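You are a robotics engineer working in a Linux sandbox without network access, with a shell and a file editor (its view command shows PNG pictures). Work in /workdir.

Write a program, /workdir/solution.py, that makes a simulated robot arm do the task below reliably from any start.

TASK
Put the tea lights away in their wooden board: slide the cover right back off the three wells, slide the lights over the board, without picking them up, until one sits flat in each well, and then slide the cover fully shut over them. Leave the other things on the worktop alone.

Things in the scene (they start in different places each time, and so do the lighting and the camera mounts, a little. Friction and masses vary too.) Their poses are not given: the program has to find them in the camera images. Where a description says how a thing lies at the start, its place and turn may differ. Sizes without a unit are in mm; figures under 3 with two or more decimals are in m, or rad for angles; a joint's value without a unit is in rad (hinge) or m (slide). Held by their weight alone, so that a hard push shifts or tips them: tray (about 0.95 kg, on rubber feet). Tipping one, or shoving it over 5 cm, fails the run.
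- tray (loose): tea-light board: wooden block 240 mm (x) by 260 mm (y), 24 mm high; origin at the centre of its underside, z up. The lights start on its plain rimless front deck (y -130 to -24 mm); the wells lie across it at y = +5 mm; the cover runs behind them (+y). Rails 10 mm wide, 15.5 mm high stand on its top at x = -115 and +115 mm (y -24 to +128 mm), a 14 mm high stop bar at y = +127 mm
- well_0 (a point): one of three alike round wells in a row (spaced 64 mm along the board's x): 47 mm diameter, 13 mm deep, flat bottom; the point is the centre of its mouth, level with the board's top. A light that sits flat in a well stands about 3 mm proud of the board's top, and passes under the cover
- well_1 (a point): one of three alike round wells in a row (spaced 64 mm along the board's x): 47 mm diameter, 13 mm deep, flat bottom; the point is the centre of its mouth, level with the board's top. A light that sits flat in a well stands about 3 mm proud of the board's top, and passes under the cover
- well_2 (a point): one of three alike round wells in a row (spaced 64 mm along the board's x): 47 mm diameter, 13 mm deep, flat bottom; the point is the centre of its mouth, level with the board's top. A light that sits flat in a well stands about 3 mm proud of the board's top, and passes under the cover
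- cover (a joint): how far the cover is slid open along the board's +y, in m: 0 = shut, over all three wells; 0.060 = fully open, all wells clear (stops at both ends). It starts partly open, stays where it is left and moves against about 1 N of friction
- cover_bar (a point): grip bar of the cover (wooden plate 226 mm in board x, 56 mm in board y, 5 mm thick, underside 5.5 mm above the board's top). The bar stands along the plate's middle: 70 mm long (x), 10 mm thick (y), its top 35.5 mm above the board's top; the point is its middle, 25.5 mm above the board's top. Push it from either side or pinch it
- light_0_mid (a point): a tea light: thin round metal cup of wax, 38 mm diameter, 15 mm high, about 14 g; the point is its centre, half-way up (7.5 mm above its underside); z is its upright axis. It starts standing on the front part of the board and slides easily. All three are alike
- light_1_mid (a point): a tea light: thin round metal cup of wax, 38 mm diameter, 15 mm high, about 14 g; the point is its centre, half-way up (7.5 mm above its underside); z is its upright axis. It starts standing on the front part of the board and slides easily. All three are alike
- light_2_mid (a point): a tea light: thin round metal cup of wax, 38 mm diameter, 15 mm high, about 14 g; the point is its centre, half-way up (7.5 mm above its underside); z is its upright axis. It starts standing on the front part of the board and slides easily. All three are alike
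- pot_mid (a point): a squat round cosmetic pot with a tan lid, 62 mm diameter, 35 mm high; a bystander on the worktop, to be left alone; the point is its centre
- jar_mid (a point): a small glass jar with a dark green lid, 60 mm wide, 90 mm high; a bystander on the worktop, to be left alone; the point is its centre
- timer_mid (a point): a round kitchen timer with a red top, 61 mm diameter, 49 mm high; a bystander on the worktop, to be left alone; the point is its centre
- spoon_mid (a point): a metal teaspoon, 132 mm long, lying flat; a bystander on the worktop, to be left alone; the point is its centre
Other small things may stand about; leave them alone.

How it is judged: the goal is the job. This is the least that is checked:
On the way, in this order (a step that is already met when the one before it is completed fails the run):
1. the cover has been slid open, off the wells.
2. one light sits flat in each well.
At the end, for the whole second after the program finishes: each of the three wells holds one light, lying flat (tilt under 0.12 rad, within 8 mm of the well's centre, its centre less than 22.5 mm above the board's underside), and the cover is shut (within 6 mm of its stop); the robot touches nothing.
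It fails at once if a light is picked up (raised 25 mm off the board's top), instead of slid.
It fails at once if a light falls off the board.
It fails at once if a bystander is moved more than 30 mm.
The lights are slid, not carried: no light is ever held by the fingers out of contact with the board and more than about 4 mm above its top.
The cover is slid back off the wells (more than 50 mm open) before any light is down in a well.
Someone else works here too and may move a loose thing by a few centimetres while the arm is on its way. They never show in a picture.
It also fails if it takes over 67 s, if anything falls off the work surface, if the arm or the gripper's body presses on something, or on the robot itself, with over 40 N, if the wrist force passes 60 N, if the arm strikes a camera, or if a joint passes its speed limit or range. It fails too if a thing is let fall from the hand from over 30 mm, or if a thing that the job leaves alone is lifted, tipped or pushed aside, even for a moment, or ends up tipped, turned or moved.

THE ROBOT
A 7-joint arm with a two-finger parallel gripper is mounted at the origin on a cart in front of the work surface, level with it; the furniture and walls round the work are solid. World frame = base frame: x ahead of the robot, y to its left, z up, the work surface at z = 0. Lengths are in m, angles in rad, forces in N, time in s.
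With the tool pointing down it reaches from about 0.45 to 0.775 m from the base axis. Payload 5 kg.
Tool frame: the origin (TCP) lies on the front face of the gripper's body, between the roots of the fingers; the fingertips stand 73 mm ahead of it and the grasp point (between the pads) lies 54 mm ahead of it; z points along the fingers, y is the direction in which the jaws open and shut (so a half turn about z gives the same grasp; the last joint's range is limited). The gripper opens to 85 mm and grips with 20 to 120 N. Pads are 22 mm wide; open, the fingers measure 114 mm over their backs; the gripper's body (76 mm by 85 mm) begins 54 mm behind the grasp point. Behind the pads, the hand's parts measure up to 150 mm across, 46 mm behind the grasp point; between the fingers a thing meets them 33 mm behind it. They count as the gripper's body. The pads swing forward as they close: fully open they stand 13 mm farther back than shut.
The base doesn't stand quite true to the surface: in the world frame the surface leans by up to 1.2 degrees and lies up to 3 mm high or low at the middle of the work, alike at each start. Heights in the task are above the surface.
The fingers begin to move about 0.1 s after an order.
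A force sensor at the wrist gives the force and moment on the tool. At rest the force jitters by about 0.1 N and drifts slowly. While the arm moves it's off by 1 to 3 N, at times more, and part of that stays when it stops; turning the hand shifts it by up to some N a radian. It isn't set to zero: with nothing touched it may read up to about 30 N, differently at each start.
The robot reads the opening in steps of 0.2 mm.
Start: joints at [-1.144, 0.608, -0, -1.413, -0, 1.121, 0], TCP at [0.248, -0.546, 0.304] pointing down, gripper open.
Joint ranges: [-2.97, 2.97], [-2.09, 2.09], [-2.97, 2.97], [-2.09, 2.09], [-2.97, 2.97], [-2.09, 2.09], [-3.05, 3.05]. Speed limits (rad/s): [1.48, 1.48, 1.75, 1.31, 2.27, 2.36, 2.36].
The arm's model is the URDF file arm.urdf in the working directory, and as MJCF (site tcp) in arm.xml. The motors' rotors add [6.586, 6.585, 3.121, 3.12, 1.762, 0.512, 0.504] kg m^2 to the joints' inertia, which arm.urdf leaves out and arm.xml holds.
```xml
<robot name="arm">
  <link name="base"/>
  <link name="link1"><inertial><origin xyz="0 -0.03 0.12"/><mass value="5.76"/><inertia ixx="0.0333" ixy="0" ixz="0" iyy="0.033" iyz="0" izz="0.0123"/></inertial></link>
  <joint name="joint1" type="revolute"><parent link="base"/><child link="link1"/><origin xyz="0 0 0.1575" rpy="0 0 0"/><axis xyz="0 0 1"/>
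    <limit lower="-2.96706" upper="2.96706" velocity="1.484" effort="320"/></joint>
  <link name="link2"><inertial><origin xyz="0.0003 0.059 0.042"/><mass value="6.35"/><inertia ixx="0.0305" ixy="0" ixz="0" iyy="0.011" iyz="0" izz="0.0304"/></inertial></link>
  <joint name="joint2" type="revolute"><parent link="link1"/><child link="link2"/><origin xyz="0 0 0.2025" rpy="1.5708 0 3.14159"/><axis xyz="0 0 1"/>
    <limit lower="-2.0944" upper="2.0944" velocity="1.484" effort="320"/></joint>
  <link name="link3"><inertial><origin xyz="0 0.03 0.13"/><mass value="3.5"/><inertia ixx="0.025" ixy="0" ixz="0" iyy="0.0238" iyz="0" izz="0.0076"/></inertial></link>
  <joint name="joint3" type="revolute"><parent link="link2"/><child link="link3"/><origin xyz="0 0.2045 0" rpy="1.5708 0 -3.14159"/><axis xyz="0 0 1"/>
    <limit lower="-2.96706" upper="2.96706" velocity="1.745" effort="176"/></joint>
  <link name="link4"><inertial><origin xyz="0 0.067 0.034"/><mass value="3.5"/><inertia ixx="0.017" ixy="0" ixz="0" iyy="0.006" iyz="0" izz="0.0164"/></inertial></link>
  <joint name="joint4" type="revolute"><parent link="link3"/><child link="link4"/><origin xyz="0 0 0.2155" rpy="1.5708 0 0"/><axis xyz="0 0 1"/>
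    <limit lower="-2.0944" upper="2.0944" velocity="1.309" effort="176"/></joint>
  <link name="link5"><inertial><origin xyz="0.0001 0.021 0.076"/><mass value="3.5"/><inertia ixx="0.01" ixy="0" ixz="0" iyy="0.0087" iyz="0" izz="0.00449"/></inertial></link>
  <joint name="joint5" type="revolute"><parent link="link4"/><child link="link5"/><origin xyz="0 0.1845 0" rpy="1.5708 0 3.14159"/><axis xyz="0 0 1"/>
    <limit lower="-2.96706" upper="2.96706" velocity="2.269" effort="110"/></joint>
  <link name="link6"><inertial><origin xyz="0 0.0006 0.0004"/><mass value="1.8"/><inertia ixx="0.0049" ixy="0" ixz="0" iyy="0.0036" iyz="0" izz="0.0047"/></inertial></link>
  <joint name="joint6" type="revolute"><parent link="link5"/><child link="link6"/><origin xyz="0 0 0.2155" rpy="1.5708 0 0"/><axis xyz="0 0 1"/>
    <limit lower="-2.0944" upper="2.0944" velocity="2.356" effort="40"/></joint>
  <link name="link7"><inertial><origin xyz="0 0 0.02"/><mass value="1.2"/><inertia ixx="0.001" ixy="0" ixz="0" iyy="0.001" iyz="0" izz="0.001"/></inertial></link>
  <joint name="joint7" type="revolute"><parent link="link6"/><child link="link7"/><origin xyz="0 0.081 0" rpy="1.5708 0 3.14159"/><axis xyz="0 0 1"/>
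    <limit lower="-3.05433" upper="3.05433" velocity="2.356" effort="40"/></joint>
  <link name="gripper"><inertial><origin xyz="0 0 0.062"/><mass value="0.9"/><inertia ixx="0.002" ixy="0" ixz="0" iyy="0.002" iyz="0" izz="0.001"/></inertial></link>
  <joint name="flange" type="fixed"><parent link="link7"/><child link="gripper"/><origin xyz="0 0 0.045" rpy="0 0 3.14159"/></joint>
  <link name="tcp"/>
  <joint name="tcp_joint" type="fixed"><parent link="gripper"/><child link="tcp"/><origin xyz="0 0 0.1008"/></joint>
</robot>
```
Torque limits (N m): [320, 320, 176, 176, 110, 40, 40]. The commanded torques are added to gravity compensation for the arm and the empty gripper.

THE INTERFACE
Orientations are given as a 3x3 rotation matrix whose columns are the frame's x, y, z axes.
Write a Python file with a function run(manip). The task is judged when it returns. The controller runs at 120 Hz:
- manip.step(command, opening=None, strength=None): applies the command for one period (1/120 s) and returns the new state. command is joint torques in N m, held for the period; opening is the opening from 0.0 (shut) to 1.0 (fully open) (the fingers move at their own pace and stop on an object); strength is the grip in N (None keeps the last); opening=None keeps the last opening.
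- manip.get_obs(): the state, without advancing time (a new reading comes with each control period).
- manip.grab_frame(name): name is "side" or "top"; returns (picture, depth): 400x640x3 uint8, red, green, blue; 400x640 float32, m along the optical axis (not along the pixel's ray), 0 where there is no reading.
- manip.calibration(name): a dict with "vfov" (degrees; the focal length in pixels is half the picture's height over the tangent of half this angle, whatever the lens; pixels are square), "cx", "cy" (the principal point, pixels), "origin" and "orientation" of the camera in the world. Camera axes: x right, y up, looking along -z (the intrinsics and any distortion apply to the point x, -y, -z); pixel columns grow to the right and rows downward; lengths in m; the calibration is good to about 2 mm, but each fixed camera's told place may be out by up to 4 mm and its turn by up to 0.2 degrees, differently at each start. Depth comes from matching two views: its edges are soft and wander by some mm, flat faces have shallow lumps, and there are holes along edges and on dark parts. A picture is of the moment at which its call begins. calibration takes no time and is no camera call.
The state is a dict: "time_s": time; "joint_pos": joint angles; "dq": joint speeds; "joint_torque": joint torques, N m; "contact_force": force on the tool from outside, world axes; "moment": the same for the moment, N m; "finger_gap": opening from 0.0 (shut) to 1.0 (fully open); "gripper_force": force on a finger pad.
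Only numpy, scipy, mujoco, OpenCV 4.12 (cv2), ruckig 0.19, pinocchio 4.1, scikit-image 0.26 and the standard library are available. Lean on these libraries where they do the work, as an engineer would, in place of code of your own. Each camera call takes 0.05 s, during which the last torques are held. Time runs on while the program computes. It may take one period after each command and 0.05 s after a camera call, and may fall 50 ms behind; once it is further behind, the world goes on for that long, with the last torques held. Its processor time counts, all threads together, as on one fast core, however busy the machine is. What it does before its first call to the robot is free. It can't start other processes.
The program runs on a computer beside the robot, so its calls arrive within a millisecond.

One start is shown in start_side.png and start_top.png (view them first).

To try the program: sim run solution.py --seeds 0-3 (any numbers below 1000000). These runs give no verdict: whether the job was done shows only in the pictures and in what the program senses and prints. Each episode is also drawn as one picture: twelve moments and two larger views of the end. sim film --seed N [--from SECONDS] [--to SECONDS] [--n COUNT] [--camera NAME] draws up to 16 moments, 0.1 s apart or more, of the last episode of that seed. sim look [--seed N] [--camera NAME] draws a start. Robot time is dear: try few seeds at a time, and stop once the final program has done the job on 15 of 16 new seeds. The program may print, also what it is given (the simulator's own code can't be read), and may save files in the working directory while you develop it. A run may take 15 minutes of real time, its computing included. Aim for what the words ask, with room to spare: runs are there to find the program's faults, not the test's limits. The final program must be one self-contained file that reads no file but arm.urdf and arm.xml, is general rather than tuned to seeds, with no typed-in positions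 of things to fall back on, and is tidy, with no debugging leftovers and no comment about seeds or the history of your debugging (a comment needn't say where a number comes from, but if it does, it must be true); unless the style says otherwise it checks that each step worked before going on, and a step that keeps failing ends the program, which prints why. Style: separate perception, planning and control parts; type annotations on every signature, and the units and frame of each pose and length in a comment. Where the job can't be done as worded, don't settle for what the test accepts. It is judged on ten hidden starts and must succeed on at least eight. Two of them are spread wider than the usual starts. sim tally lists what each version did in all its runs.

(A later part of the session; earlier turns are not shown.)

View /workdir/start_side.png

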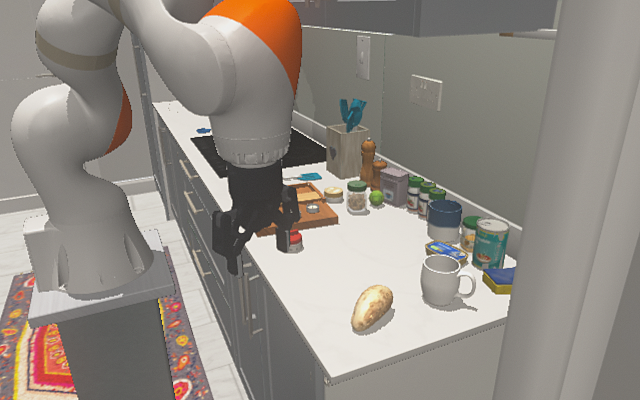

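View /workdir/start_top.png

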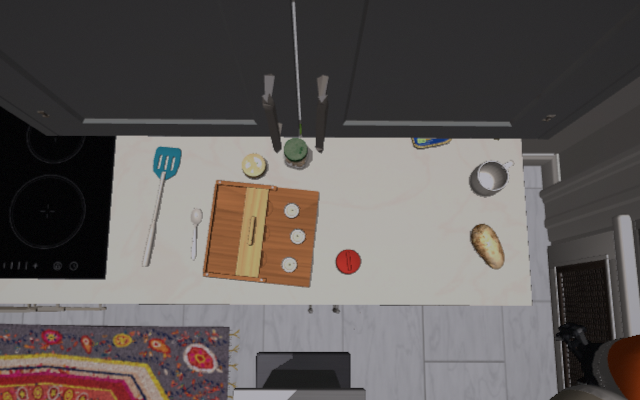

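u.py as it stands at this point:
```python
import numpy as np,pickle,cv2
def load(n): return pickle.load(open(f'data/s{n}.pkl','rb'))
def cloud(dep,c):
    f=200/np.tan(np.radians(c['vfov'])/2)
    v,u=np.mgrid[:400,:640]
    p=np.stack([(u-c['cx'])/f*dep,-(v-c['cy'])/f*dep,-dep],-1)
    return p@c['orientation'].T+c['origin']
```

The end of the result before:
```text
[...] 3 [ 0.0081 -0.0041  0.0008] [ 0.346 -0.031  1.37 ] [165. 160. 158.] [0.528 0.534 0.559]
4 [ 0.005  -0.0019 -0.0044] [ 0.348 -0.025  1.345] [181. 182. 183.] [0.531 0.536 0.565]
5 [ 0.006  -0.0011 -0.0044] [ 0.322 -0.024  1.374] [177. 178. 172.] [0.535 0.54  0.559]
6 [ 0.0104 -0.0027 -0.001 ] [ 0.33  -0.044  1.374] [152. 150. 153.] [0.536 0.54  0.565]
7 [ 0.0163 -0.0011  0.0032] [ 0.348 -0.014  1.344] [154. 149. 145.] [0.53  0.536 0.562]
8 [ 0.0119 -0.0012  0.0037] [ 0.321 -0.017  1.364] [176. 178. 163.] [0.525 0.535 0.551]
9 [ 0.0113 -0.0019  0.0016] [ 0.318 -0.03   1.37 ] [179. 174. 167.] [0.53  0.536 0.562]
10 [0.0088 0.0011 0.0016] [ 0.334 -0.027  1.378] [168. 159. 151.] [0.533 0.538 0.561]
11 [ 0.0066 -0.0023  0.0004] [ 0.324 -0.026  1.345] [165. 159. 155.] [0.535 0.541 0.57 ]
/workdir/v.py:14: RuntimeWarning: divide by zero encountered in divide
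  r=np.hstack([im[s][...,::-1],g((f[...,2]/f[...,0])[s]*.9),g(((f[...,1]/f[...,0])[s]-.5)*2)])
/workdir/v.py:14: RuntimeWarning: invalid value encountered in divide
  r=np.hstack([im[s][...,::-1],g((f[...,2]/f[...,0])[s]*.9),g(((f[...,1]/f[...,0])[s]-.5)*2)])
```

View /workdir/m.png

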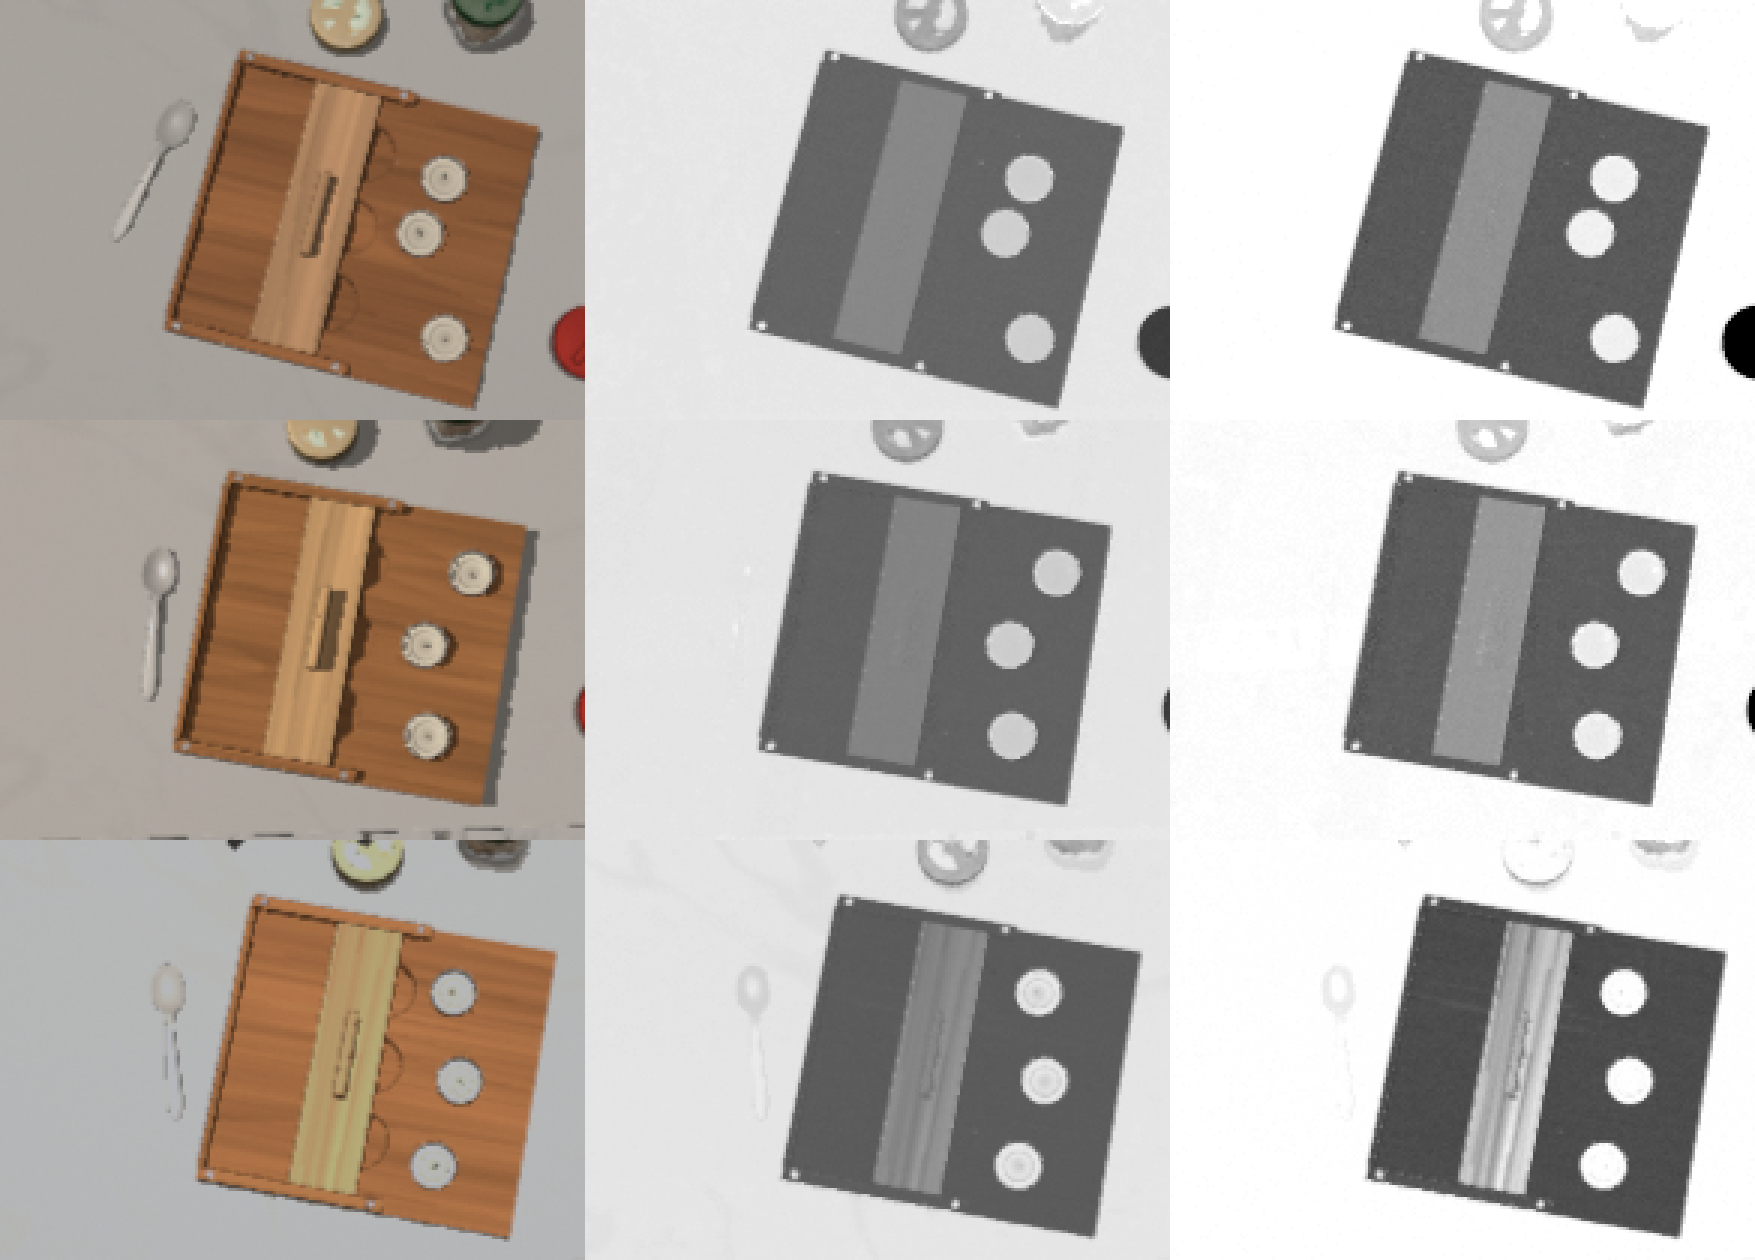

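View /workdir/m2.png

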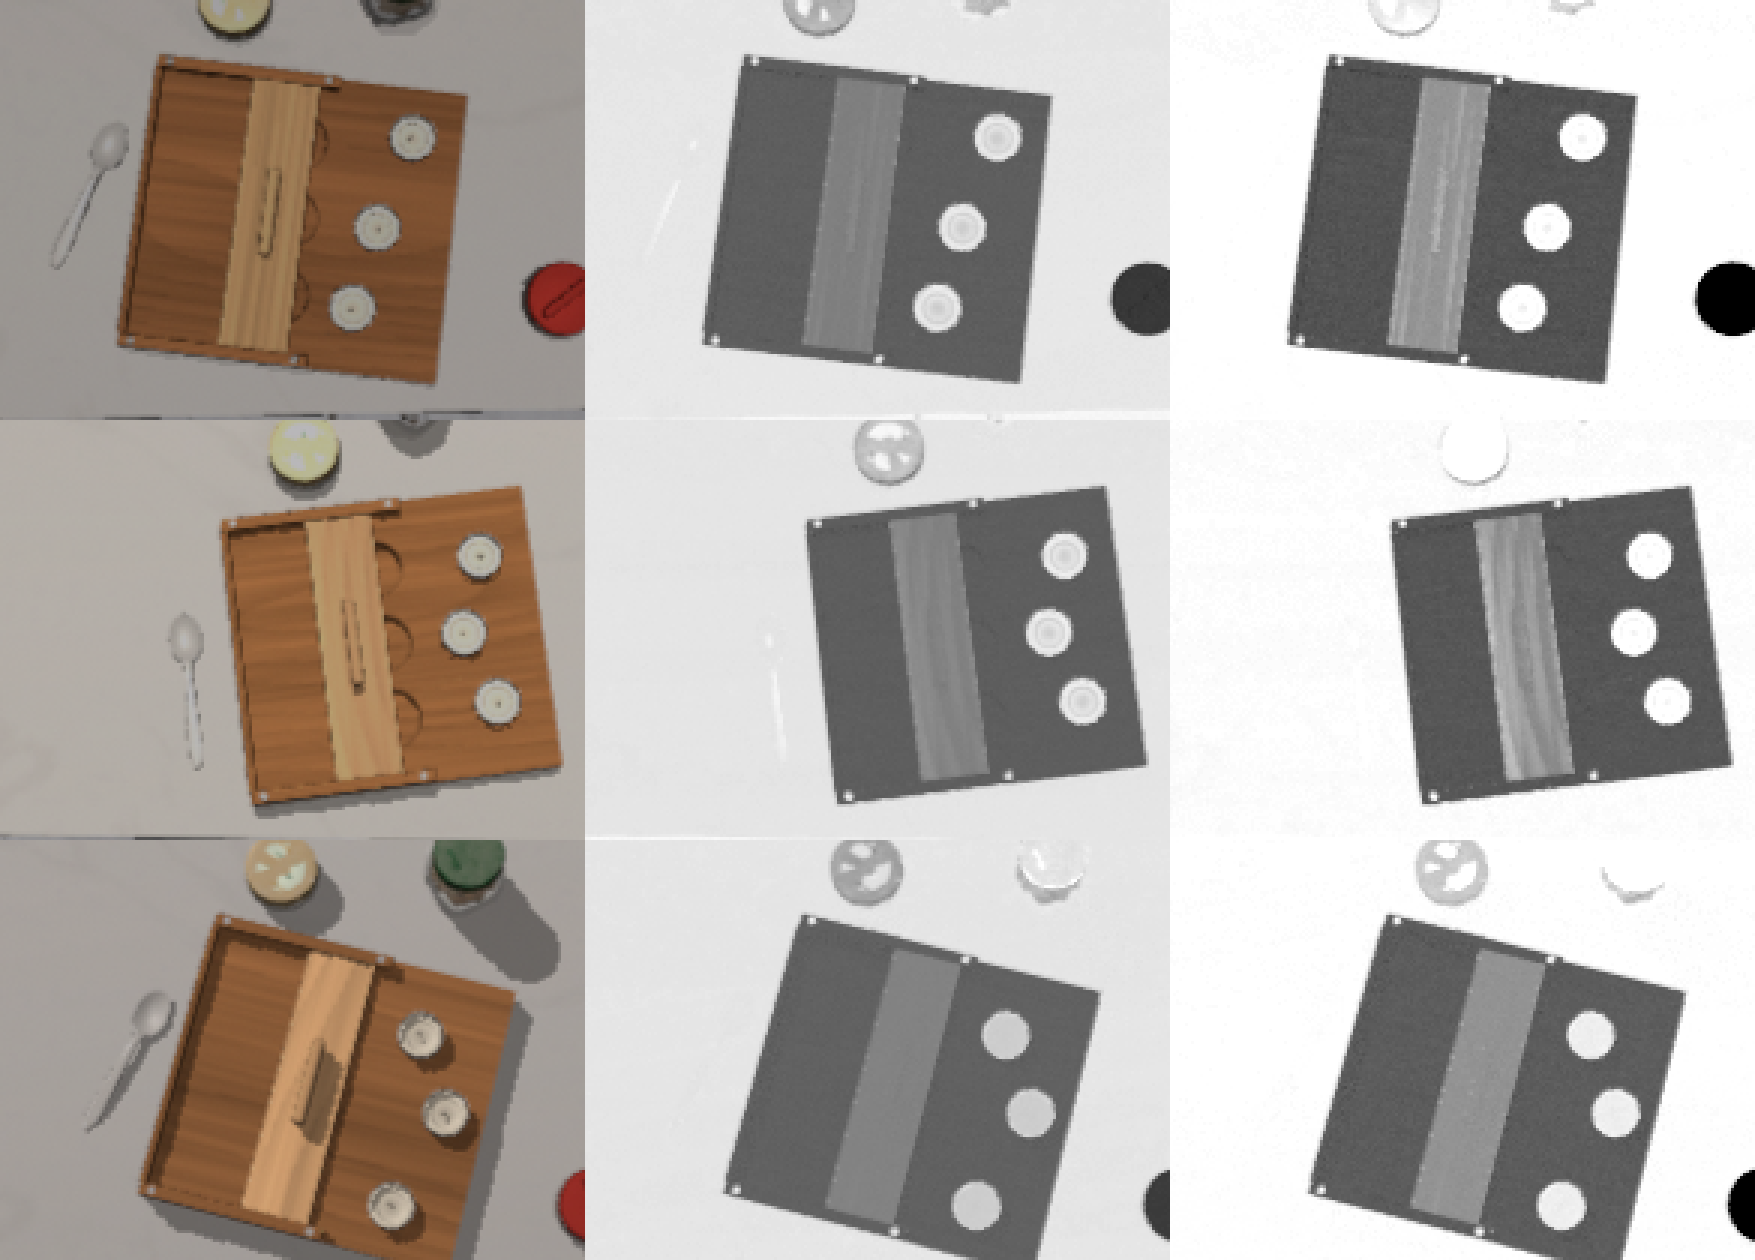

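```bash
cd /workdir; cat > solution.py <<'E'
"""Put three tea lights away in their wooden board.

The top camera finds the board, its cover and the lights. The hand straddles the cover's bar
and slides it open; three light touches on the cover then show how far the camera's idea of the
board is out. Each light is pushed into a well with the slightly parted fingers, which centre it
like a fork; it is never gripped. Last, the cover is slid shut. Every step is checked with a new
picture, taken with the arm drawn aside.

Units are m, rad, s and N throughout. Frames:
  world  the robot's base frame.
  board  origin at the centre of the board's TOP face, x along the row of wells, y the way the
         cover opens, z up.
The hand always points down. Its place is that of the "tip", the point midway between the
fingertips; its yaw is the heading of the tool's x axis, at right angles to the jaws' travel.
"""
from __future__ import annotations

import itertools
from dataclasses import dataclass, replace
from typing import Any, Callable, Iterator

import cv2
import mujoco
import numpy as np
import ruckig
from numpy.typing import ArrayLike, NDArray
from scipy import ndimage, optimize
from scipy.spatial.transform import Rotation

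Array = NDArray[np.float64]

# The board and what is on it (m, board frame).
BOARD_HALF = np.array([0.120, 0.130])
BOARD_HEIGHT = 0.024
RAIL_INNER_X, RAIL_FRONT_Y, RAIL_TOP = 0.110, -0.024, 0.0155
STOP_BAR_TOP = 0.014
WELLS = np.array([[-0.064, 0.005], [0.0, 0.005], [0.064, 0.005]])
WELL_RADIUS = 0.0235
COVER_SHUT_Y, COVER_TRAVEL, COVER_HALF_Y, COVER_TOP = 0.005, 0.060, 0.028, 0.0105
BAR_HALF = np.array([0.035, 0.005])
BAR_TOP = 0.0355
LIGHT_RADIUS, LIGHT_HEIGHT, SEATED_TOP = 0.019, 0.015, 0.003

# The hand (m, tool frame).
TIP_AHEAD = 0.073
FULL_GAP = 0.085
PAD_HALF_WIDTH = 0.011
FINGER_THICKNESS = 0.0145
HAND_RADIUS = 0.085
FORK_GAP = 0.026       # between the pads while pushing a light
STRADDLE_GAP = 0.036   # between the pads while astride the cover's bar
FORK_LEAD = PAD_HALF_WIDTH + np.sqrt(LIGHT_RADIUS**2 - (FORK_GAP / 2)**2)  # tip to a forked light's centre
REACH = (0.420, 0.775)  # of the tip, from the base axis


class StepFailed(Exception):
    """A step did not work; it may be tried again after a new look."""


class GiveUp(Exception):
    """The job cannot be finished."""


def heading(angle: float) -> Array:
    """Plane unit vector at an angle (rad)."""
    return np.array([np.cos(angle), np.sin(angle)])


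def at_height(xy: ArrayLike, z: ArrayLike) -> Array:
    """Plane points (..., 2) given a height, as (..., 3); m, any frame."""
    xy = np.asarray(xy, float)
    return np.concatenate([xy, np.broadcast_to(z, xy.shape[:-1])[..., None]], axis=-1)


@dataclass(frozen=True)
class Frame:
    """A frame's pose in the world."""
    origin: Array  # m, world
    axes: Array    # columns: the frame's x, y, z in the world

    def to_world(self, points: ArrayLike) -> Array:
        """Points (..., 3) in m, from this frame to the world."""
        return np.asarray(points) @ self.axes.T + self.origin

    def to_local(self, points: ArrayLike) -> Array:
        """Points (..., 3) in m, from the world to this frame."""
        return (np.asarray(points) - self.origin) @ self.axes

    def moved(self, shift: ArrayLike, turn: float = 0.0) -> Frame:
        """This frame shifted (m, own axes) and then turned about its z (rad)."""
        return Frame(self.to_world(shift), self.axes @ Rotation.from_euler("z", turn).as_matrix())

    @property
    def yaw(self) -> float:
        """Heading of the frame's x axis (rad, world)."""
        return float(np.arctan2(self.axes[1, 0], self.axes[0, 0]))


# ---------------------------------------------------------------------------------------------
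# Perception
# ---------------------------------------------------------------------------------------------

# Blue over red, as a share of the worktop's, is blind to shadows: about 0.4 on the board,
# 0.55 on the cover and 0.9 on a light.
WOOD_PALENESS = 0.64


@dataclass(frozen=True)
class Light:
    centre: Array  # m, board frame (x, y)
    top: float     # m, board frame: height of its top face

    @property
    def well(self) -> int | None:
        """Index of the well in which the light sits flat, if any."""
        distances = np.linalg.norm(WELLS - self.centre, axis=1)
        seated = distances.min() < 0.0065 and self.top < SEATED_TOP + 0.003
        return int(distances.argmin()) if seated else None


@dataclass(frozen=True)
class Scene:
    board: Frame
    cover: float         # m: how far the cover is open
    lights: list[Light]  # those in sight
    clutter: Array       # (n, 3) m, world: points on the other things on the worktop


class View:
    """The mean of a few pictures from a fixed camera that looks down on the worktop."""

    def __init__(self, shots: list[tuple[NDArray[np.uint8], NDArray[np.float32]]],
                 calibration: dict[str, Any]) -> None:
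        colour = np.mean([picture for picture, _ in shots], axis=0, dtype=np.float32) + 1.0
        depths = np.array([depth for _, depth in shots])
        readings = np.count_nonzero(depths, axis=0)
        depth = depths.sum(axis=0) / np.maximum(readings, 1)
        self.valid = readings > 0
        self.camera = Frame(np.asarray(calibration["origin"]), np.asarray(calibration["orientation"]))
        self.focal = depth.shape[0] / 2 / np.tan(np.radians(calibration["vfov"]) / 2)  # pixels
        self.principal = np.array([calibration["cx"], calibration["cy"]])              # pixels
        rows, cols = np.indices(depth.shape, sparse=True)
        self.points = self.camera.to_world(np.stack(  # m, world, for each pixel
            [(cols - self.principal[0]) / self.focal * depth,
             (self.principal[1] - rows) / self.focal * depth, -depth], axis=-1))

        in_reach = np.hypot(self.points[..., 0], self.points[..., 1]) < REACH[1] + 0.1
        self.valid &= in_reach
        bare = self.valid & (np.abs(self.points[..., 2]) < 0.014) & (colour[..., 1] > 70)
        self.worktop = self._fit_plane(self.points[bare][::5])
        self.height = (self.points - self.worktop.origin) @ self.worktop.axes[:, 2]  # m above the worktop
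        white = np.median(colour[bare][::5], axis=0)
        self.paleness = colour[..., 2] / colour[..., 0] * (white[0] / white[2])
        self.yellowness = colour[..., 1] / colour[..., 0] * (white[0] / white[1])

    @staticmethod
    def _fit_plane(points: Array) -> Frame:
        """A frame in the plane through points (m, world), with z along the plane's normal."""
        if len(points) < 500:
            raise StepFailed("the worktop is not in sight")
        design = at_height(points[:, :2], 1.0)
        keep = np.ones(len(points), bool)
        for _ in range(3):
            fit = np.linalg.lstsq(design[keep], points[keep, 2], rcond=None)[0]
            keep = np.abs(design @ fit - points[:, 2]) < 0.006
        lean = Rotation.from_rotvec([fit[1], -fit[0], 0.0])
        return Frame(np.array([0.0, 0.0, fit[2]]), lean.as_matrix())

    def sample(self, image: NDArray[Any], points: Array) -> Array:
        """An image's values where points (..., 3; m, world) appear in it."""
        local = self.camera.to_local(points)
        cols = self.principal[0] - self.focal * local[..., 0] / local[..., 2]
        rows = self.principal[1] + self.focal * local[..., 1] / local[..., 2]
        return ndimage.map_coordinates(image, [rows, cols], order=1, mode="nearest").astype(float)

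    def edge_offsets(self, board: Frame, points: Array, normals: Array, span: float) -> Array:
        """How far along its normal from each point the picture turns from wood to pale.

        Points (n, 3), normals (n, 2), span and result are in m, board frame; nan where there
        is no such edge within the span.
        """
        steps = np.arange(-span, span, 0.0005)
        lines = points[:, None] + steps[:, None] * at_height(normals, 0.0)[:, None]
        excess = self.sample(self.paleness, board.to_world(lines)) - (WOOD_PALENESS + 0.04)
        rising = (excess[:, :-1] < 0) & (excess[:, 1:] >= 0)
        index = np.where(rising, np.abs(steps[:-1]), np.inf).argmin(axis=1)
        return np.where(rising.any(axis=1), steps[index] + 0.00025, np.nan)


def grid(xs: ArrayLike, ys: ArrayLike, z: float) -> Array:
    """Points (len(xs), len(ys), 3) at one height; m, any frame."""
    return at_height(np.stack(np.meshgrid(xs, ys, indexing="ij"), axis=-1), z)


def rough_board(view: View) -> Frame:
    """The board's frame to a few mm: the largest patch of wood, with its rails at the back."""
    wood = (view.valid & (view.paleness < WOOD_PALENESS) & (view.yellowness > 0.45)
            & (view.height > 0.012) & (view.height < 0.07))
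    count, labels, stats, _ = cv2.connectedComponentsWithStats(wood.astype(np.uint8), connectivity=4)
    if count < 2:
        raise StepFailed("the board is not in sight")
    patch = labels == 1 + stats[1:, cv2.CC_STAT_AREA].argmax()
    centre, _, degrees = cv2.minAreaRect(view.worktop.to_local(view.points[patch])[:, :2].astype(np.float32))
    rails = grid([-0.113, 0.113], np.linspace(0.03, 0.115, 20), 0.01).reshape(-1, 3)
    stop_bar = grid(np.linspace(-0.1, 0.1, 20), [0.125], 0.01).reshape(-1, 3)
    back = np.vstack([rails, stop_bar])
    height = np.where(view.valid, np.clip(view.height, 0.0, 0.045), BOARD_HEIGHT)

    def back_above_front(frame: Frame) -> float:
        return float(np.mean(view.sample(height, frame.to_world(back))
                             - view.sample(height, frame.to_world(back * [1, -1, 1]))))

    return max((view.worktop.moved([*centre, BOARD_HEIGHT], np.radians(degrees) + quarter * np.pi / 2)
                for quarter in range(4)), key=back_above_front)


def board_outline() -> tuple[Array, Array]:
    """Points on the board's upper outline (n, 3) and their outward normals (n, 2); m, board frame."""
    points, normals = [], []
    for side in (-1.0, 1.0):
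        for x in np.linspace(-0.105, 0.105, 30):
            points.append([x, side * BOARD_HALF[1], STOP_BAR_TOP if side > 0 else 0.0])
            normals.append([0.0, side])
        for y in np.r_[np.linspace(-0.12, -0.035, 15), np.linspace(0.0, 0.11, 15)]:
            points.append([side * BOARD_HALF[0], y, RAIL_TOP if y > RAIL_FRONT_Y else 0.0])
            normals.append([side, 0.0])
    return np.array(points), np.array(normals)


def find_board(view: View) -> Frame:
    """The board's frame, from fitting its silhouette to the picture."""
    board = rough_board(view)
    points, normals = board_outline()
    side_in_sight = np.sum((board.to_local(view.camera.origin) - points)[:, :2] * normals, axis=1) > 0
    points[side_in_sight, 2] = -BOARD_HEIGHT
    design = np.c_[normals, points[:, 0] * normals[:, 1] - points[:, 1] * normals[:, 0]]
    for span in (0.020, 0.006):
        offsets = view.edge_offsets(board, points, normals, span)
        found = np.isfinite(offsets)
        if found.mean() < 0.6:
            raise StepFailed("too little of the board's outline is in sight")
        fit = optimize.least_squares(lambda p: design[found] @ p - offsets[found], np.zeros(3),
                                     jac=lambda p: design[found], loss="soft_l1", f_scale=0.001)
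        board = board.moved([fit.x[0], fit.x[1], 0.0], fit.x[2])
    if np.median(np.abs(fit.fun)) > 0.002:
        raise StepFailed("the board's outline does not fit the picture")
    return board


def find_cover(view: View, board: Frame) -> float:
    """How far the cover is open (m), from its back edge against the darker board."""
    travel = np.arange(-0.010, COVER_TRAVEL + 0.012, 0.0005)
    clear_of_wells = np.r_[np.linspace(0.028, 0.036, 4), np.linspace(0.090, 0.102, 5)]
    lines = grid(np.r_[-clear_of_wells, clear_of_wells], COVER_SHUT_Y + COVER_HALF_Y + travel, COVER_TOP - 0.0025)
    profile = np.median(view.sample(view.paleness, board.to_world(lines)), axis=0)
    if np.ptp(profile) < 0.04:
        raise StepFailed("the cover's edge is not in sight")
    return float(travel[ndimage.gaussian_filter1d(profile, 4.0, order=1).argmin()])


def find_lights(view: View, board: Frame) -> list[Light]:
    """The pale discs on the board."""
    cell = 0.002  # m
    plan = grid(np.arange(-0.118, 0.119, cell), np.arange(-0.128, 0.060, cell), LIGHT_HEIGHT / 2)
    on_board = view.valid & (view.height < 0.08)
    pale = ((view.sample(view.paleness, board.to_world(plan)) > WOOD_PALENESS + 0.04)
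            & (view.sample(on_board.astype(np.float32), board.to_world(plan)) > 0))
    disc = cv2.getStructuringElement(cv2.MORPH_ELLIPSE, (19, 19)).astype(np.float32)
    filled = cv2.filter2D(pale.astype(np.float32), -1, disc / disc.sum(), borderType=cv2.BORDER_CONSTANT)

    local = board.to_local(view.points[on_board & (view.height > 0.004)])
    deck = local[(np.abs(local[:, 0]) < 0.11) & (local[:, 1] > -0.12) & (local[:, 1] < RAIL_FRONT_Y)]
    deck_level = np.median(deck[view.sample(view.paleness, board.to_world(deck)) < WOOD_PALENESS, 2])
    spokes = heading(np.linspace(0, 2 * np.pi, 48, endpoint=False)).T
    lights = []
    while filled.max() > 0.7:
        centre = plan[np.unravel_index(filled.argmax(), filled.shape)][:2]
        filled[np.linalg.norm(plan[..., :2] - centre, axis=-1) < 1.6 * LIGHT_RADIUS] = 0.0
        face = local[np.linalg.norm(local[:, :2] - centre, axis=1) < 0.013]
        if len(face) < 10:
            continue
        top = float(np.median(face[:, 2]) - deck_level)
        middle = np.clip(top, SEATED_TOP, LIGHT_HEIGHT) - LIGHT_HEIGHT / 2
        for span in (0.007, 0.003):
            offsets = view.edge_offsets(board, at_height(centre + LIGHT_RADIUS * spokes, middle), -spokes, span)
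            found = np.isfinite(offsets)
            if found.mean() > 0.5:
                centre = centre - np.linalg.lstsq(at_height(spokes[found], 1.0), offsets[found], rcond=None)[0][:2]
        lights.append(Light(centre, top))
    return lights


def find_clutter(view: View, board: Frame, tip: Array) -> Array:
    """Points (n, 3; m, world) on things that stand near the board, leaving out the hand at tip (m, world)."""
    overhead = cv2.dilate((view.valid & (view.height > 0.25)).astype(np.uint8), np.ones((11, 11), np.uint8))
    standing = (view.valid & (view.height > 0.014) & (overhead == 0)).astype(np.uint8)
    points = view.points[cv2.morphologyEx(standing, cv2.MORPH_OPEN, np.ones((3, 3), np.uint8)) > 0]
    off_board = np.any(np.abs(board.to_local(points)[:, :2]) > BOARD_HALF + 0.010, axis=1)
    on_hand = (np.linalg.norm(points[:, :2] - tip[:2], axis=1) < HAND_RADIUS + 0.04) & (points[:, 2] > tip[2] - 0.02)
    points = points[off_board & ~on_hand]
    return points[np.unique(np.round(points / 0.006), axis=0, return_index=True)[1]]


def perceive(view: View, tip: Array) -> Scene:
    """Everything the job needs from one view; tip is where the hand was (m, world)."""
    board = find_board(view)
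    return Scene(board, find_cover(view, board), find_lights(view, board), find_clutter(view, board, tip))


# ---------------------------------------------------------------------------------------------
# Planning
# ---------------------------------------------------------------------------------------------

FORK_HEIGHT = 0.0050   # m, board frame: of the tip while pushing; it passes over a seated light
RUN_UP = 0.008         # m: between the fork and the light when the fork comes down
OVERRUN = 0.002        # m: past the well's centre, so that the light's heel clears the rim
AMPLE_CLEARANCE = 0.008  # m: more than this earns a push nothing


@dataclass(frozen=True)
class Push:
    """A straight push of one light; m and rad, board frame."""
    light: int
    source: Array     # the light's centre before
    target: Array     # and after
    well: int | None  # the well at the target, if any
    skew: float = 0.0  # of the fork from the line of the push

    @property
    def facing(self) -> float:
        line = self.target - self.source
        return float(np.arctan2(line[1], line[0]) + self.skew)

    @property
    def start(self) -> Array:
        """Where the tip comes down."""
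        return self.source - (FORK_LEAD + RUN_UP) * heading(self.facing)

    @property
    def end(self) -> Array:
        """Where the tip stops."""
        return self.target - FORK_LEAD * heading(self.facing)


def segment_distance(points: Array, start: Array, end: Array) -> Array:
    """Distances (m) of plane points from a line segment, all in one frame."""
    line = end - start
    share = np.clip((points - start) @ line / max(line @ line, 1e-12), 0.0, 1.0)
    return np.linalg.norm(points - start - share[..., None] * line, axis=-1)


def hand_underside(radius: Array) -> Array:
    """Least height (m) of the part-closed hand above its tip, at a distance (m) from its axis."""
    return np.where(radius < HAND_RADIUS, 1.3 * np.maximum(radius - 0.030, 0.0), np.inf)


def travel_height(scene: Scene, start: Array, end: Array) -> float:
    """Height of the tip (m, world) that clears everything between two places (m, world)."""
    radius = segment_distance(scene.clutter[:, :2], start[:2], end[:2])
    over_clutter = np.max(scene.clutter[:, 2] - hand_underside(radius - 0.010), initial=0.0)
    return float(max(over_clutter, scene.board.origin[2] + BAR_TOP) + 0.020)


def lookout(scene: Scene) -> Array:
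    """A place for the tip (x, y; m, world) from which the arm does not hide the board."""
    corners = scene.board.to_world(grid([-BOARD_HALF[0], BOARD_HALF[0]], [-BOARD_HALF[1], BOARD_HALF[1]], 0.0))
    return np.array([REACH[0] + 0.06, corners[..., 1].min() - 0.11])


class PushPlanner:
    """Chooses the next push so that neither the fork nor the light brushes anything."""

    def __init__(self, scene: Scene) -> None:
        self.board = scene.board
        self.loose = {i: light.centre for i, light in enumerate(scene.lights) if light.well is None}
        self.free_wells = sorted(set(range(len(WELLS))) - {light.well for light in scene.lights})
        clutter = scene.board.to_local(scene.clutter)
        self.clutter = clutter[np.all(np.abs(clutter[:, :2]) < BOARD_HALF + 0.13, axis=1)]
        cover_front = COVER_SHUT_Y + scene.cover - COVER_HALF_Y
        self.walls = np.vstack([  # points on the rails and the cover's front edge
            grid([-RAIL_INNER_X, RAIL_INNER_X], np.arange(RAIL_FRONT_Y, cover_front, 0.008), 0.0).reshape(-1, 3),
            grid(np.arange(-RAIL_INNER_X, RAIL_INNER_X, 0.008), [cover_front], 0.0).reshape(-1, 3)])[:, :2]

    def clearance(self, push: Push, loose: dict[int, Array]) -> float:
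        """The least gap (m) to anything during a push, with the loose lights as given (m, board frame)."""
        start, end = push.start, push.end
        reach = np.linalg.norm(self.board.to_world(at_height([start, end], 0.0))[:, :2], axis=1)
        if reach.min() < REACH[0] or reach.max() > REACH[1]:
            return -np.inf
        others = np.array([centre for i, centre in loose.items() if i != push.light]).reshape(-1, 2)
        things = np.vstack([others, self.walls])
        radii = np.r_[np.full(len(others), LIGHT_RADIUS), np.zeros(len(self.walls))]
        ahead = heading(push.facing)
        relative = (things[:, None] - np.linspace(start, end, 12)) @ np.array([ahead, [-ahead[1], ahead[0]]]).T
        outside = np.abs(relative) - [PAD_HALF_WIDTH, FORK_GAP / 2 + FINGER_THICKNESS]
        fork = np.linalg.norm(np.maximum(outside, 0.0), axis=-1).min(axis=1) + np.minimum(outside.max(axis=-1).min(axis=1), 0.0)
        light = segment_distance(things, push.source, push.target) - LIGHT_RADIUS
        other_wells = WELLS[[i for i in range(len(WELLS)) if i != push.well]]
        wells = segment_distance(other_wells, push.source, push.target) - WELL_RADIUS - LIGHT_RADIUS / 2
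        radius = segment_distance(self.clutter[:, :2], start, end)
        if np.any(self.clutter[:, 2] > FORK_HEIGHT + hand_underside(radius - 0.006) - 0.004):
            return -np.inf
        return float(min((np.minimum(fork, light) - radii).min(), wells.min(), AMPLE_CLEARANCE))

    def pushes_home(self, loose: dict[int, Array], skews: tuple[float, ...]) -> Iterator[Push]:
        """Pushes of each loose light to its well; lights are matched to wells so that no paths cross."""
        indices = list(loose)
        cost = [[np.sum((loose[i] - WELLS[w])**2) for w in self.free_wells] for i in indices]
        for row, column in zip(*optimize.linear_sum_assignment(cost)):
            source, well = loose[indices[row]], self.free_wells[column]
            line = WELLS[well] - source
            target = WELLS[well] + OVERRUN * line / np.linalg.norm(line)
            yield from (Push(indices[row], source, target, well, skew) for skew in skews)

    def pushes_aside(self) -> Iterator[Push]:
        """Short pushes that leave a light well inside the front deck."""
        for (index, source), angle, length in itertools.product(
                self.loose.items(), np.arange(0, 2 * np.pi, np.pi / 8), (0.020, 0.040)):
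            target = source + length * heading(angle)
            if abs(target[0]) < 0.090 and -0.100 < target[1] < RAIL_FRONT_Y:
                yield Push(index, source, target, None)

    def next_push(self) -> Push:
        """The roomiest push into a well or, if all are cramped, a push that makes room for one."""
        def direct_merit(push: Push) -> float:
            return self.clearance(push, self.loose) - 0.01 * abs(push.skew)

        def detour_merit(push: Push) -> float:
            now = self.clearance(push, self.loose)
            after = {**self.loose, push.light: push.target}
            return now if now < 0 else min(now, max(self.clearance(p, after) for p in self.pushes_home(after, (0.0,))))

        best = max(self.pushes_home(self.loose, (0.0, -0.15, 0.15, -0.3, 0.3)), key=direct_merit)
        if self.clearance(best, self.loose) > 0:
            return best
        detour = max(self.pushes_aside(), key=detour_merit, default=None)
        if detour is not None and detour_merit(detour) > 0:
            return detour
        if self.clearance(best, self.loose) > -0.005:
            return best
        raise StepFailed("there is no room to push any light")


# ---------------------------------------------------------------------------------------------
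# Control
# ---------------------------------------------------------------------------------------------

PERIOD = 1 / 120  # s


class Arm:
    """Straight-line moves of the downward hand, by computed torque."""

    BANDWIDTH = 32.0  # rad/s

    def __init__(self, manip: Any) -> None:
        self.model = mujoco.MjModel.from_xml_path("arm.xml")
        self.model.opt.gravity[:] = 0.0  # the robot compensates gravity itself
        self.data = mujoco.MjData(self.model)
        self.manip = manip
        self.state = manip.get_obs()
        self.q_goal = np.array(self.state["joint_pos"])
        self.dq_goal = np.zeros(7)
        self.error_sum = np.zeros(7)
        self.opening = float(self.state["finger_gap"])
        self.goal, axes, _ = self._kinematics(self.q_goal)      # m, world: where the tip is told to be
        self.yaw = float(np.arctan2(axes[1, 0], axes[0, 0]))    # rad, world

    @property
    def time(self) -> float:
        return float(self.state["time_s"])

    @property
    def tip(self) -> Array:
        """Where the tip is (m, world)."""
        return self._kinematics(self.state["joint_pos"])[0]

    @property
    def force(self) -> Array:
        """The wrist sensor's reading (N, world), offset and all."""
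        return np.array(self.state["contact_force"])

    def _kinematics(self, q: Array) -> tuple[Array, Array, Array]:
        """The tip's place (m, world), the tool's axes and the tip's Jacobian at joint angles q."""
        self.data.qpos[:] = q
        mujoco.mj_kinematics(self.model, self.data)
        mujoco.mj_comPos(self.model, self.data)
        site = self.data.site("tcp")
        axes = site.xmat.reshape(3, 3).copy()
        tip = site.xpos + TIP_AHEAD * axes[:, 2]
        jacobian = np.zeros((6, 7))
        mujoco.mj_jac(self.model, self.data, jacobian[:3], jacobian[3:], tip, self.model.body("gripper").id)
        return tip, axes, jacobian

    def _solve(self, tip: Array, yaw: float) -> Array:
        """Joint angles near the present ones for a tip place (m, world) and yaw, with the elbow up."""
        wanted = np.array([[np.cos(yaw), np.sin(yaw), 0.0], [np.sin(yaw), -np.cos(yaw), 0.0], [0.0, 0.0, -1.0]])
        moving = [0, 1, 3, 4, 5, 6]
        q = self.q_goal.copy()
        for _ in range(2):
            place, axes, jacobian = self._kinematics(q)
            error = np.r_[tip - place, np.cross(axes.T, wanted.T).sum(axis=0) / 2]
            q[moving] += np.linalg.solve(jacobian[:, moving], error)
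        return np.clip(q, self.model.jnt_range[:, 0] + 0.02, self.model.jnt_range[:, 1] - 0.02)

    def _tick(self, smooth: bool = True) -> None:
        """One control period towards the goal; without smooth, the goal is taken to be at rest."""
        q_next = self._solve(self.goal, self.yaw)
        dq_next = (q_next - self.q_goal) / PERIOD if smooth else np.zeros(7)
        ddq = (dq_next - self.dq_goal) / PERIOD if smooth else np.zeros(7)
        error = (self.q_goal if smooth else q_next) - self.state["joint_pos"]
        speed_error = (dq_next + self.dq_goal) / 2 * smooth - self.state["dq"]
        self.error_sum = np.clip(self.error_sum + error * PERIOD, -5e-4, 5e-4)
        w = self.BANDWIDTH
        self.data.qpos[:], self.data.qvel[:] = self.state["joint_pos"], self.state["dq"]
        self.data.qacc[:] = ddq + w * w * (error + 6.0 * self.error_sum) + 1.6 * w * speed_error
        mujoco.mj_inverse(self.model, self.data)
        limits = np.array([320, 320, 176, 176, 110, 40, 40]) * 0.5
        self.state = self.manip.step(np.clip(self.data.qfrc_inverse, -limits, limits), self.opening, 20.0)
        self.q_goal, self.dq_goal = q_next, dq_next

    def wait(self, seconds: float) -> None:
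        for _ in range(round(seconds / PERIOD)):
            self._tick()

    def set_gap(self, gap: float) -> None:
        """Orders a gap (m) between the pads; the fingers move while the arm goes on."""
        self.opening = gap / FULL_GAP

    def await_gap(self) -> None:
        for _ in range(round(1.5 / PERIOD)):
            if abs(self.state["finger_gap"] - self.opening) * FULL_GAP < 0.0015:
                return
            self._tick()
        raise StepFailed("the fingers did not reach the ordered gap")

    @property
    def gap(self) -> float:
        """The measured gap (m) between the pads."""
        return float(self.state["finger_gap"]) * FULL_GAP

    def nearest_yaw(self, yaw: float) -> float:
        """Of the yaws (rad, world) half a turn apart, the nearest that leaves the last joint in range."""
        turn = (yaw - self.yaw + np.pi / 2) % np.pi - np.pi / 2
        if abs(self.q_goal[6] - turn) > 2.2:
            turn -= np.copysign(np.pi, turn)
        return self.yaw + turn

    def move(self, tip: ArrayLike, speed: float, yaw: float | None = None,
             stop_if: Callable[[], bool] | None = None) -> bool:
        """Moves the tip straight to a place (m, world) at up to speed (m/s); True if stop_if cut it short."""
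        start, start_yaw = self.goal, self.yaw
        line = np.asarray(tip) - start
        turn = 0.0 if yaw is None else yaw - start_yaw
        length = max(float(np.linalg.norm(line)), 1e-6)
        limits = np.minimum(np.array([speed, 1.5, 15.0]) / length, np.array([1.5, 6.0, 60.0]) / max(abs(turn), 1e-6))
        request, profile = ruckig.InputParameter(1), ruckig.Trajectory(1)
        request.target_position = [1.0]
        request.max_velocity, request.max_acceleration, request.max_jerk = ([limit] for limit in limits)
        ruckig.Ruckig(1).calculate(request, profile)
        for moment in np.arange(PERIOD, profile.duration + PERIOD, PERIOD):
            share = profile.at_time(min(moment, profile.duration))[0][0]
            self.goal, self.yaw = start + share * line, start_yaw + share * turn
            self._tick()
            if stop_if is not None and stop_if():
                self.goal = self.tip
                self._tick(smooth=False)
                return True
        return False

    def guarded_move(self, tip: ArrayLike, speed: float, limit: float = 8.0) -> None:
        """Like move, but backs off and fails if the force on the hand changes by over limit (N)."""
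        start, tare = self.goal, self.force
        if self.move(tip, speed, stop_if=lambda: bool(np.linalg.norm(self.force - tare) > limit)):
            back = start - self.goal
            self.move(self.goal + back * min(1.0, 0.004 / max(np.linalg.norm(back), 1e-6)), 0.05)
            raise StepFailed("the hand met something in its way")

    def probe(self, tip: ArrayLike, speed: float = 0.012, touch: float = 2.5) -> Array:
        """Creeps towards a place (m, world) until resisted with touch (N); returns the tip's place then."""
        direction = (tip - self.goal) / np.linalg.norm(tip - self.goal)
        self.wait(0.1)
        readings: list[float] = []

        def touched() -> bool:
            readings.append(-self.force @ direction)
            return readings[-1] - np.median(readings[-60:]) > touch

        if not self.move(tip, speed, stop_if=touched):
            raise StepFailed("the hand found nothing where it expected to touch")
        return self.goal


# ---------------------------------------------------------------------------------------------
# The job
# ---------------------------------------------------------------------------------------------

TIME_LIMIT = 67.0       # s
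TRAVEL_SPEED = 0.45     # m/s
CAMERA_ERROR = 0.012    # m: the most by which the camera may misplace the board sideways
HEIGHT_ERROR = 0.008    # m: and in height
MAX_FAILURES = 4        # of any one step


class Job:
    """Looks, does the next thing that needs doing, and looks again."""

    def __init__(self, manip: Any) -> None:
        self.arm = Arm(manip)
        self.manip = manip
        self.correction = np.zeros(3)  # m, world: from where the camera sees things to where they are
        self.first_clutter = np.empty((0, 3))  # m, world, uncorrected: seen before the arm hid any of it
        self.scene = self.look()

    def look(self) -> Scene:
        """The scene as it is now, corrected by what touch has shown."""
        for attempt in range(MAX_FAILURES):
            self.arm.wait(0.1)
            view_shots = [self.manip.grab_frame("top") for _ in range(2)]
            try:
                scene = perceive(View(view_shots, self.manip.calibration("top")), self.arm.goal)
                break
            except StepFailed as failure:
                if attempt == MAX_FAILURES - 1:
                    raise GiveUp(str(failure)) from failure
        self.arm.wait(0.03)
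        clutter = np.vstack([self.first_clutter, scene.clutter])
        if not len(self.first_clutter):
            self.first_clutter = scene.clutter
        board = Frame(scene.board.origin + self.correction, scene.board.axes)
        return replace(scene, board=board, clutter=clutter + self.correction)

    def travel(self, place: Array, yaw: float | None = None) -> None:
        """Rises clear of everything and crosses to above a place (m, world), turning to yaw (rad, world)."""
        height = travel_height(self.scene, self.arm.goal, place)
        if self.arm.goal[2] < height - 0.002:
            self.arm.move(at_height(self.arm.goal[:2], height), 0.25)
        self.arm.move(at_height(place[:2], height), TRAVEL_SPEED, None if yaw is None else self.arm.nearest_yaw(yaw))

    def step_back_and_look(self, yaw: float | None = None) -> None:
        self.travel(lookout(self.scene), yaw)
        self.scene = self.look()

    def straddle_bar(self, slack: float) -> None:
        """Lowers the fingers either side of the cover's bar, to slack (m) above the cover."""
        board, bar_y = self.scene.board, COVER_SHUT_Y + self.scene.cover
        self.arm.set_gap(STRADDLE_GAP)
        self.travel(board.to_world([0.0, bar_y, BAR_TOP]), board.yaw)
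        self.arm.await_gap()
        self.arm.move(board.to_world([0.0, bar_y, BAR_TOP + HEIGHT_ERROR]), 0.1)
        self.arm.guarded_move(board.to_world([0.0, bar_y, COVER_TOP + slack]), 0.035)

    def slide_cover(self, board: Frame, travel: float, doubt: float) -> float:
        """Slides the straddled cover to its stop at travel (m), which is known to within doubt (m).

        Returns where the bar's middle was felt to stop (m, board y).
        """
        x, y, z = board.to_local(self.arm.goal)
        way = 1.0 if travel > COVER_TRAVEL / 2 else -1.0
        play = self.arm.gap / 2 - BAR_HALF[1]
        stop_y = COVER_SHUT_Y + travel + way * play
        if way * (stop_y - y) > doubt:
            self.arm.guarded_move(board.to_world([x, stop_y - way * doubt, z]), 0.04, limit=6.0)
        felt_y = board.to_local(self.arm.probe(board.to_world([x, stop_y + way * doubt, z])))[1] - way * play
        self.arm.move(board.to_world([x, felt_y, z]), 0.08)
        return float(felt_y)

    def open_cover(self) -> None:
        """Slides the cover open, and corrects the camera by touching the cover along all three axes."""
        arm, board = self.arm, self.scene.board
        self.straddle_bar(HEIGHT_ERROR)
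        bar_y = board.to_local(arm.goal)[1]
        error_z = board.to_local(arm.probe(board.to_world([0.0, bar_y, COVER_TOP - HEIGHT_ERROR])))[2] - COVER_TOP
        level = COVER_TOP + error_z + 0.008
        arm.move(board.to_world([0.0, bar_y, level]), 0.08)

        bar_y = self.slide_cover(board, COVER_TRAVEL, CAMERA_ERROR)
        error_y = bar_y - COVER_SHUT_Y - COVER_TRAVEL

        side = np.sign(board.to_local(np.zeros(3))[0])  # the bar's end nearer the robot
        end_x = side * (BAR_HALF[0] + PAD_HALF_WIDTH)
        arm.guarded_move(board.to_world([end_x + side * (CAMERA_ERROR + 0.002), bar_y, level]), 0.1)
        arm.set_gap(0.0)
        arm.await_gap()
        felt_x = board.to_local(arm.probe(board.to_world([end_x - side * CAMERA_ERROR, bar_y, level])))[0]
        arm.move(board.to_world([felt_x + side * 0.004, bar_y, level]), 0.08)
        felt_origin = board.to_world([felt_x - end_x, error_y, error_z])

        self.step_back_and_look(board.yaw + np.pi / 2)
        if np.linalg.norm(self.scene.board.origin - board.origin) > 0.004:
            raise StepFailed("the board was moved meanwhile")
        if self.scene.cover < COVER_TRAVEL - 0.004:
            raise StepFailed("the cover did not open fully")
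        self.correction += felt_origin - self.scene.board.origin
        self.scene = replace(self.scene, board=Frame(felt_origin, self.scene.board.axes))

    def push_light(self) -> None:
        """Makes the next push, and checks that the light arrived."""
        arm, board = self.arm, self.scene.board
        if len(self.scene.lights) != len(WELLS):
            raise StepFailed(f"{len(self.scene.lights)} lights are in sight")
        push = PushPlanner(self.scene).next_push()
        start, end = board.to_world(at_height([push.start, push.end], FORK_HEIGHT))
        along = (end - start) / np.linalg.norm(end - start)
        arm.set_gap(FORK_GAP)
        self.travel(start, board.yaw + push.facing)
        arm.await_gap()
        arm.guarded_move(board.to_world(at_height(push.start, LIGHT_HEIGHT + 0.005)), 0.12)
        arm.guarded_move(start, 0.035, limit=5.0)
        if np.linalg.norm(end - start) > 0.030:
            arm.guarded_move(end - 0.020 * along, 0.05, limit=6.0)
        arm.guarded_move(end, 0.025, limit=5.0)
        arm.wait(0.15)
        arm.move(end - 0.003 * along, 0.05)
        self.step_back_and_look()
        if push.well is not None and push.well not in {light.well for light in self.scene.lights}:
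            raise StepFailed("the light did not settle in its well")

    def shut_cover(self) -> None:
        self.straddle_bar(0.008)
        self.slide_cover(self.scene.board, 0.0, 0.004)
        self.step_back_and_look()
        if self.scene.cover > 0.003:
            raise StepFailed("the cover did not shut fully")

    def attempt(self, name: str, step: Callable[[], None]) -> None:
        """Repeats a step, with a new look after each failure, until it works."""
        for _ in range(MAX_FAILURES):
            if self.arm.time > TIME_LIMIT - 5.0:
                raise GiveUp(f"no time left for {name}")
            scene = self.scene
            try:
                return step()
            except StepFailed as failure:
                print(f"{self.arm.time:.1f} s, {name}: {failure}")
                if self.scene is scene:
                    self.step_back_and_look()
        raise GiveUp(f"{name} keeps failing")

    def do(self) -> None:
        self.arm.set_gap(STRADDLE_GAP)
        self.step_back_and_look(self.scene.board.yaw)
        self.attempt("opening the cover", self.open_cover)
        while len({light.well for light in self.scene.lights} - {None}) < len(WELLS):
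            self.attempt("pushing a light", self.push_light)
        self.attempt("shutting the cover", self.shut_cover)


def run(manip: Any) -> None:
    cv2.setNumThreads(1)
    try:
        job = Job(manip)
        job.do()
        print(f"Done in {job.arm.time:.1f} s: three lights seated, cover shut.")
    except GiveUp as reason:
        print(f"Stopped: {reason}.")
E
cat > tp.py <<'E'
from u import *
import solution as S,time,sys
np.set_printoptions(precision=1,suppress=True,linewidth=200)
for n in range(12):
    d=load(n);t=time.process_time()
    v=S.View(d['top'][:2],d['top_cal']);t1=time.process_time();sc=S.perceive(v,np.array([.248,-.546,.23]));t2=time.process_time()
    from dataclasses import replace
    pl=S.PushPlanner(replace(sc,cover=.06));p=pl.next_push();t3=time.process_time()
    print(n,sc.board.origin*1e3,round(sc.board.yaw,3),round(sc.cover*1e3,1),[(l.centre*1e3,round(l.top*1e3,1)) for l in sc.lights],len(sc.clutter),sc.clutter[:,2].max().round(3),np.array([t1-t,t2-t1,t3-t2])*1e3,p.light,p.well,p.skew,round(pl.clearance(p,pl.loose)*1e3,1), round(S.travel_height(sc,np.array([.248,-.546]),S.lookout(sc)),3))
E
python tp.py | sed 's/array//g'
```

```text
0 [524.9  -9.1  22.7] -0.244 28.0 [(([-70.7, -94.6]), 5.8), (([  8.5, -54.5]), 7.0), (([ 57.9, -62.8]), 6.8)] 1846 0.096 [64.8 43.6  9.2] 0 0 0.0 8.0 0.078
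1 [522.6 -17.4  22.9] 0.224 16.0 [(([-52.6, -97. ]), 10.0), (([ -6.3, -57.1]), 7.9), (([ 69.7, -65.7]), 8.0)] 1522 0.086 [53.2 38.4  6.5] 2 2 0.0 8.0 0.078
2 [516.  -17.6  23. ] -0.205 23.5 [(([-70.9, -76.4]), 6.5), (([ 71.4, -90.2]), 7.0), (([  3.7, -61.4]), 7.0)] 1793 0.096 [50.3 44.   9.4] 0 0 0.0 8.0 0.078
3 [502.3   2.6  23.9] 0.042 11.5 [(([  6.7, -93.6]), 6.1), (([ 66.9, -56.8]), 8.5), (([-63.6, -71.5]), 7.2)] 1618 0.098 [46.4 39.   8.1] 0 1 0.0 8.0 0.079
4 [533.3 -49.9  18.6] -0.213 22.5 [(([ 70.6, -50.6]), 7.4), (([ -1.8, -68. ]), 8.6), (([-74.5, -58.8]), 8.1)] 1588 0.089 [41.5 41.4  5.8] 0 2 0.0 8.0 0.074
5 [495.7 -36.2  18.3] -0.109 10.5 [(([ 81.7, -58.2]), 5.7), (([-60.9, -85.1]), 6.7), (([ 13. , -95.4]), 8.7)] 1771 0.09 [33.9 33.8  6.2] 0 2 0.0 8.0 0.074
6 [515.5  61.2  21.7] -0.061 31.5 [(([-64. , -77.2]), 7.7), (([  3. , -41.8]), 5.5), (([ 73.4, -77.4]), 7.1)] 1790 0.093 [33.4 36.1  7. ] 0 0 0.0 8.0 0.077
7 [510.7   5.3  26.5] -0.136 16.0 [(([  0.6, -67.9]), 8.1), (([ 78.4, -88.3]), 8.6), (([-66.8, -55.5]), 7.4)] 1694 0.101 [30.8 33.7  6.4] 0 1 0.0 8.0 0.082
8 [504.9  -1.2  27.1] 0.143 28.5 [(([  1.2, -69.9]), 7.2), (([ 66.1, -94.1]), 8.4), (([-64.7, -65. ]), 8.3)] 1774 0.099 [32.9 32.3  6.5] 0 1 0.0 8.0 0.083
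9 [518.7 -35.8  24.9] 0.137 25.0 [(([  0.3, -63.7]), 8.2), (([-60.7, -83.7]), 7.4), (([ 63.8, -85.9]), 8.1)] 1791 0.098 [43.5 37.5  6.1] 0 1 0.0 8.0 0.08
10 [509.7 -77.5  24.6] -0.176 21.0 [(([-62.1, -66.2]), 7.4), (([ 84.1, -87.6]), 7.5), (([  8.5, -55.2]), 6.6)] 1793 0.096 [36.3 39.   7.1] 0 0 0.0 8.0 0.08
11 [506.5  -0.7  23.6] -0.235 13.5 [(([  6.4, -96.5]), 8.9), (([-77.8, -71.9]), 7.5), (([ 64.4, -61. ]), 6.6)] 1814 0.096 [38.  36.5  4.6] 0 1 0.0 8.0 0.079
```

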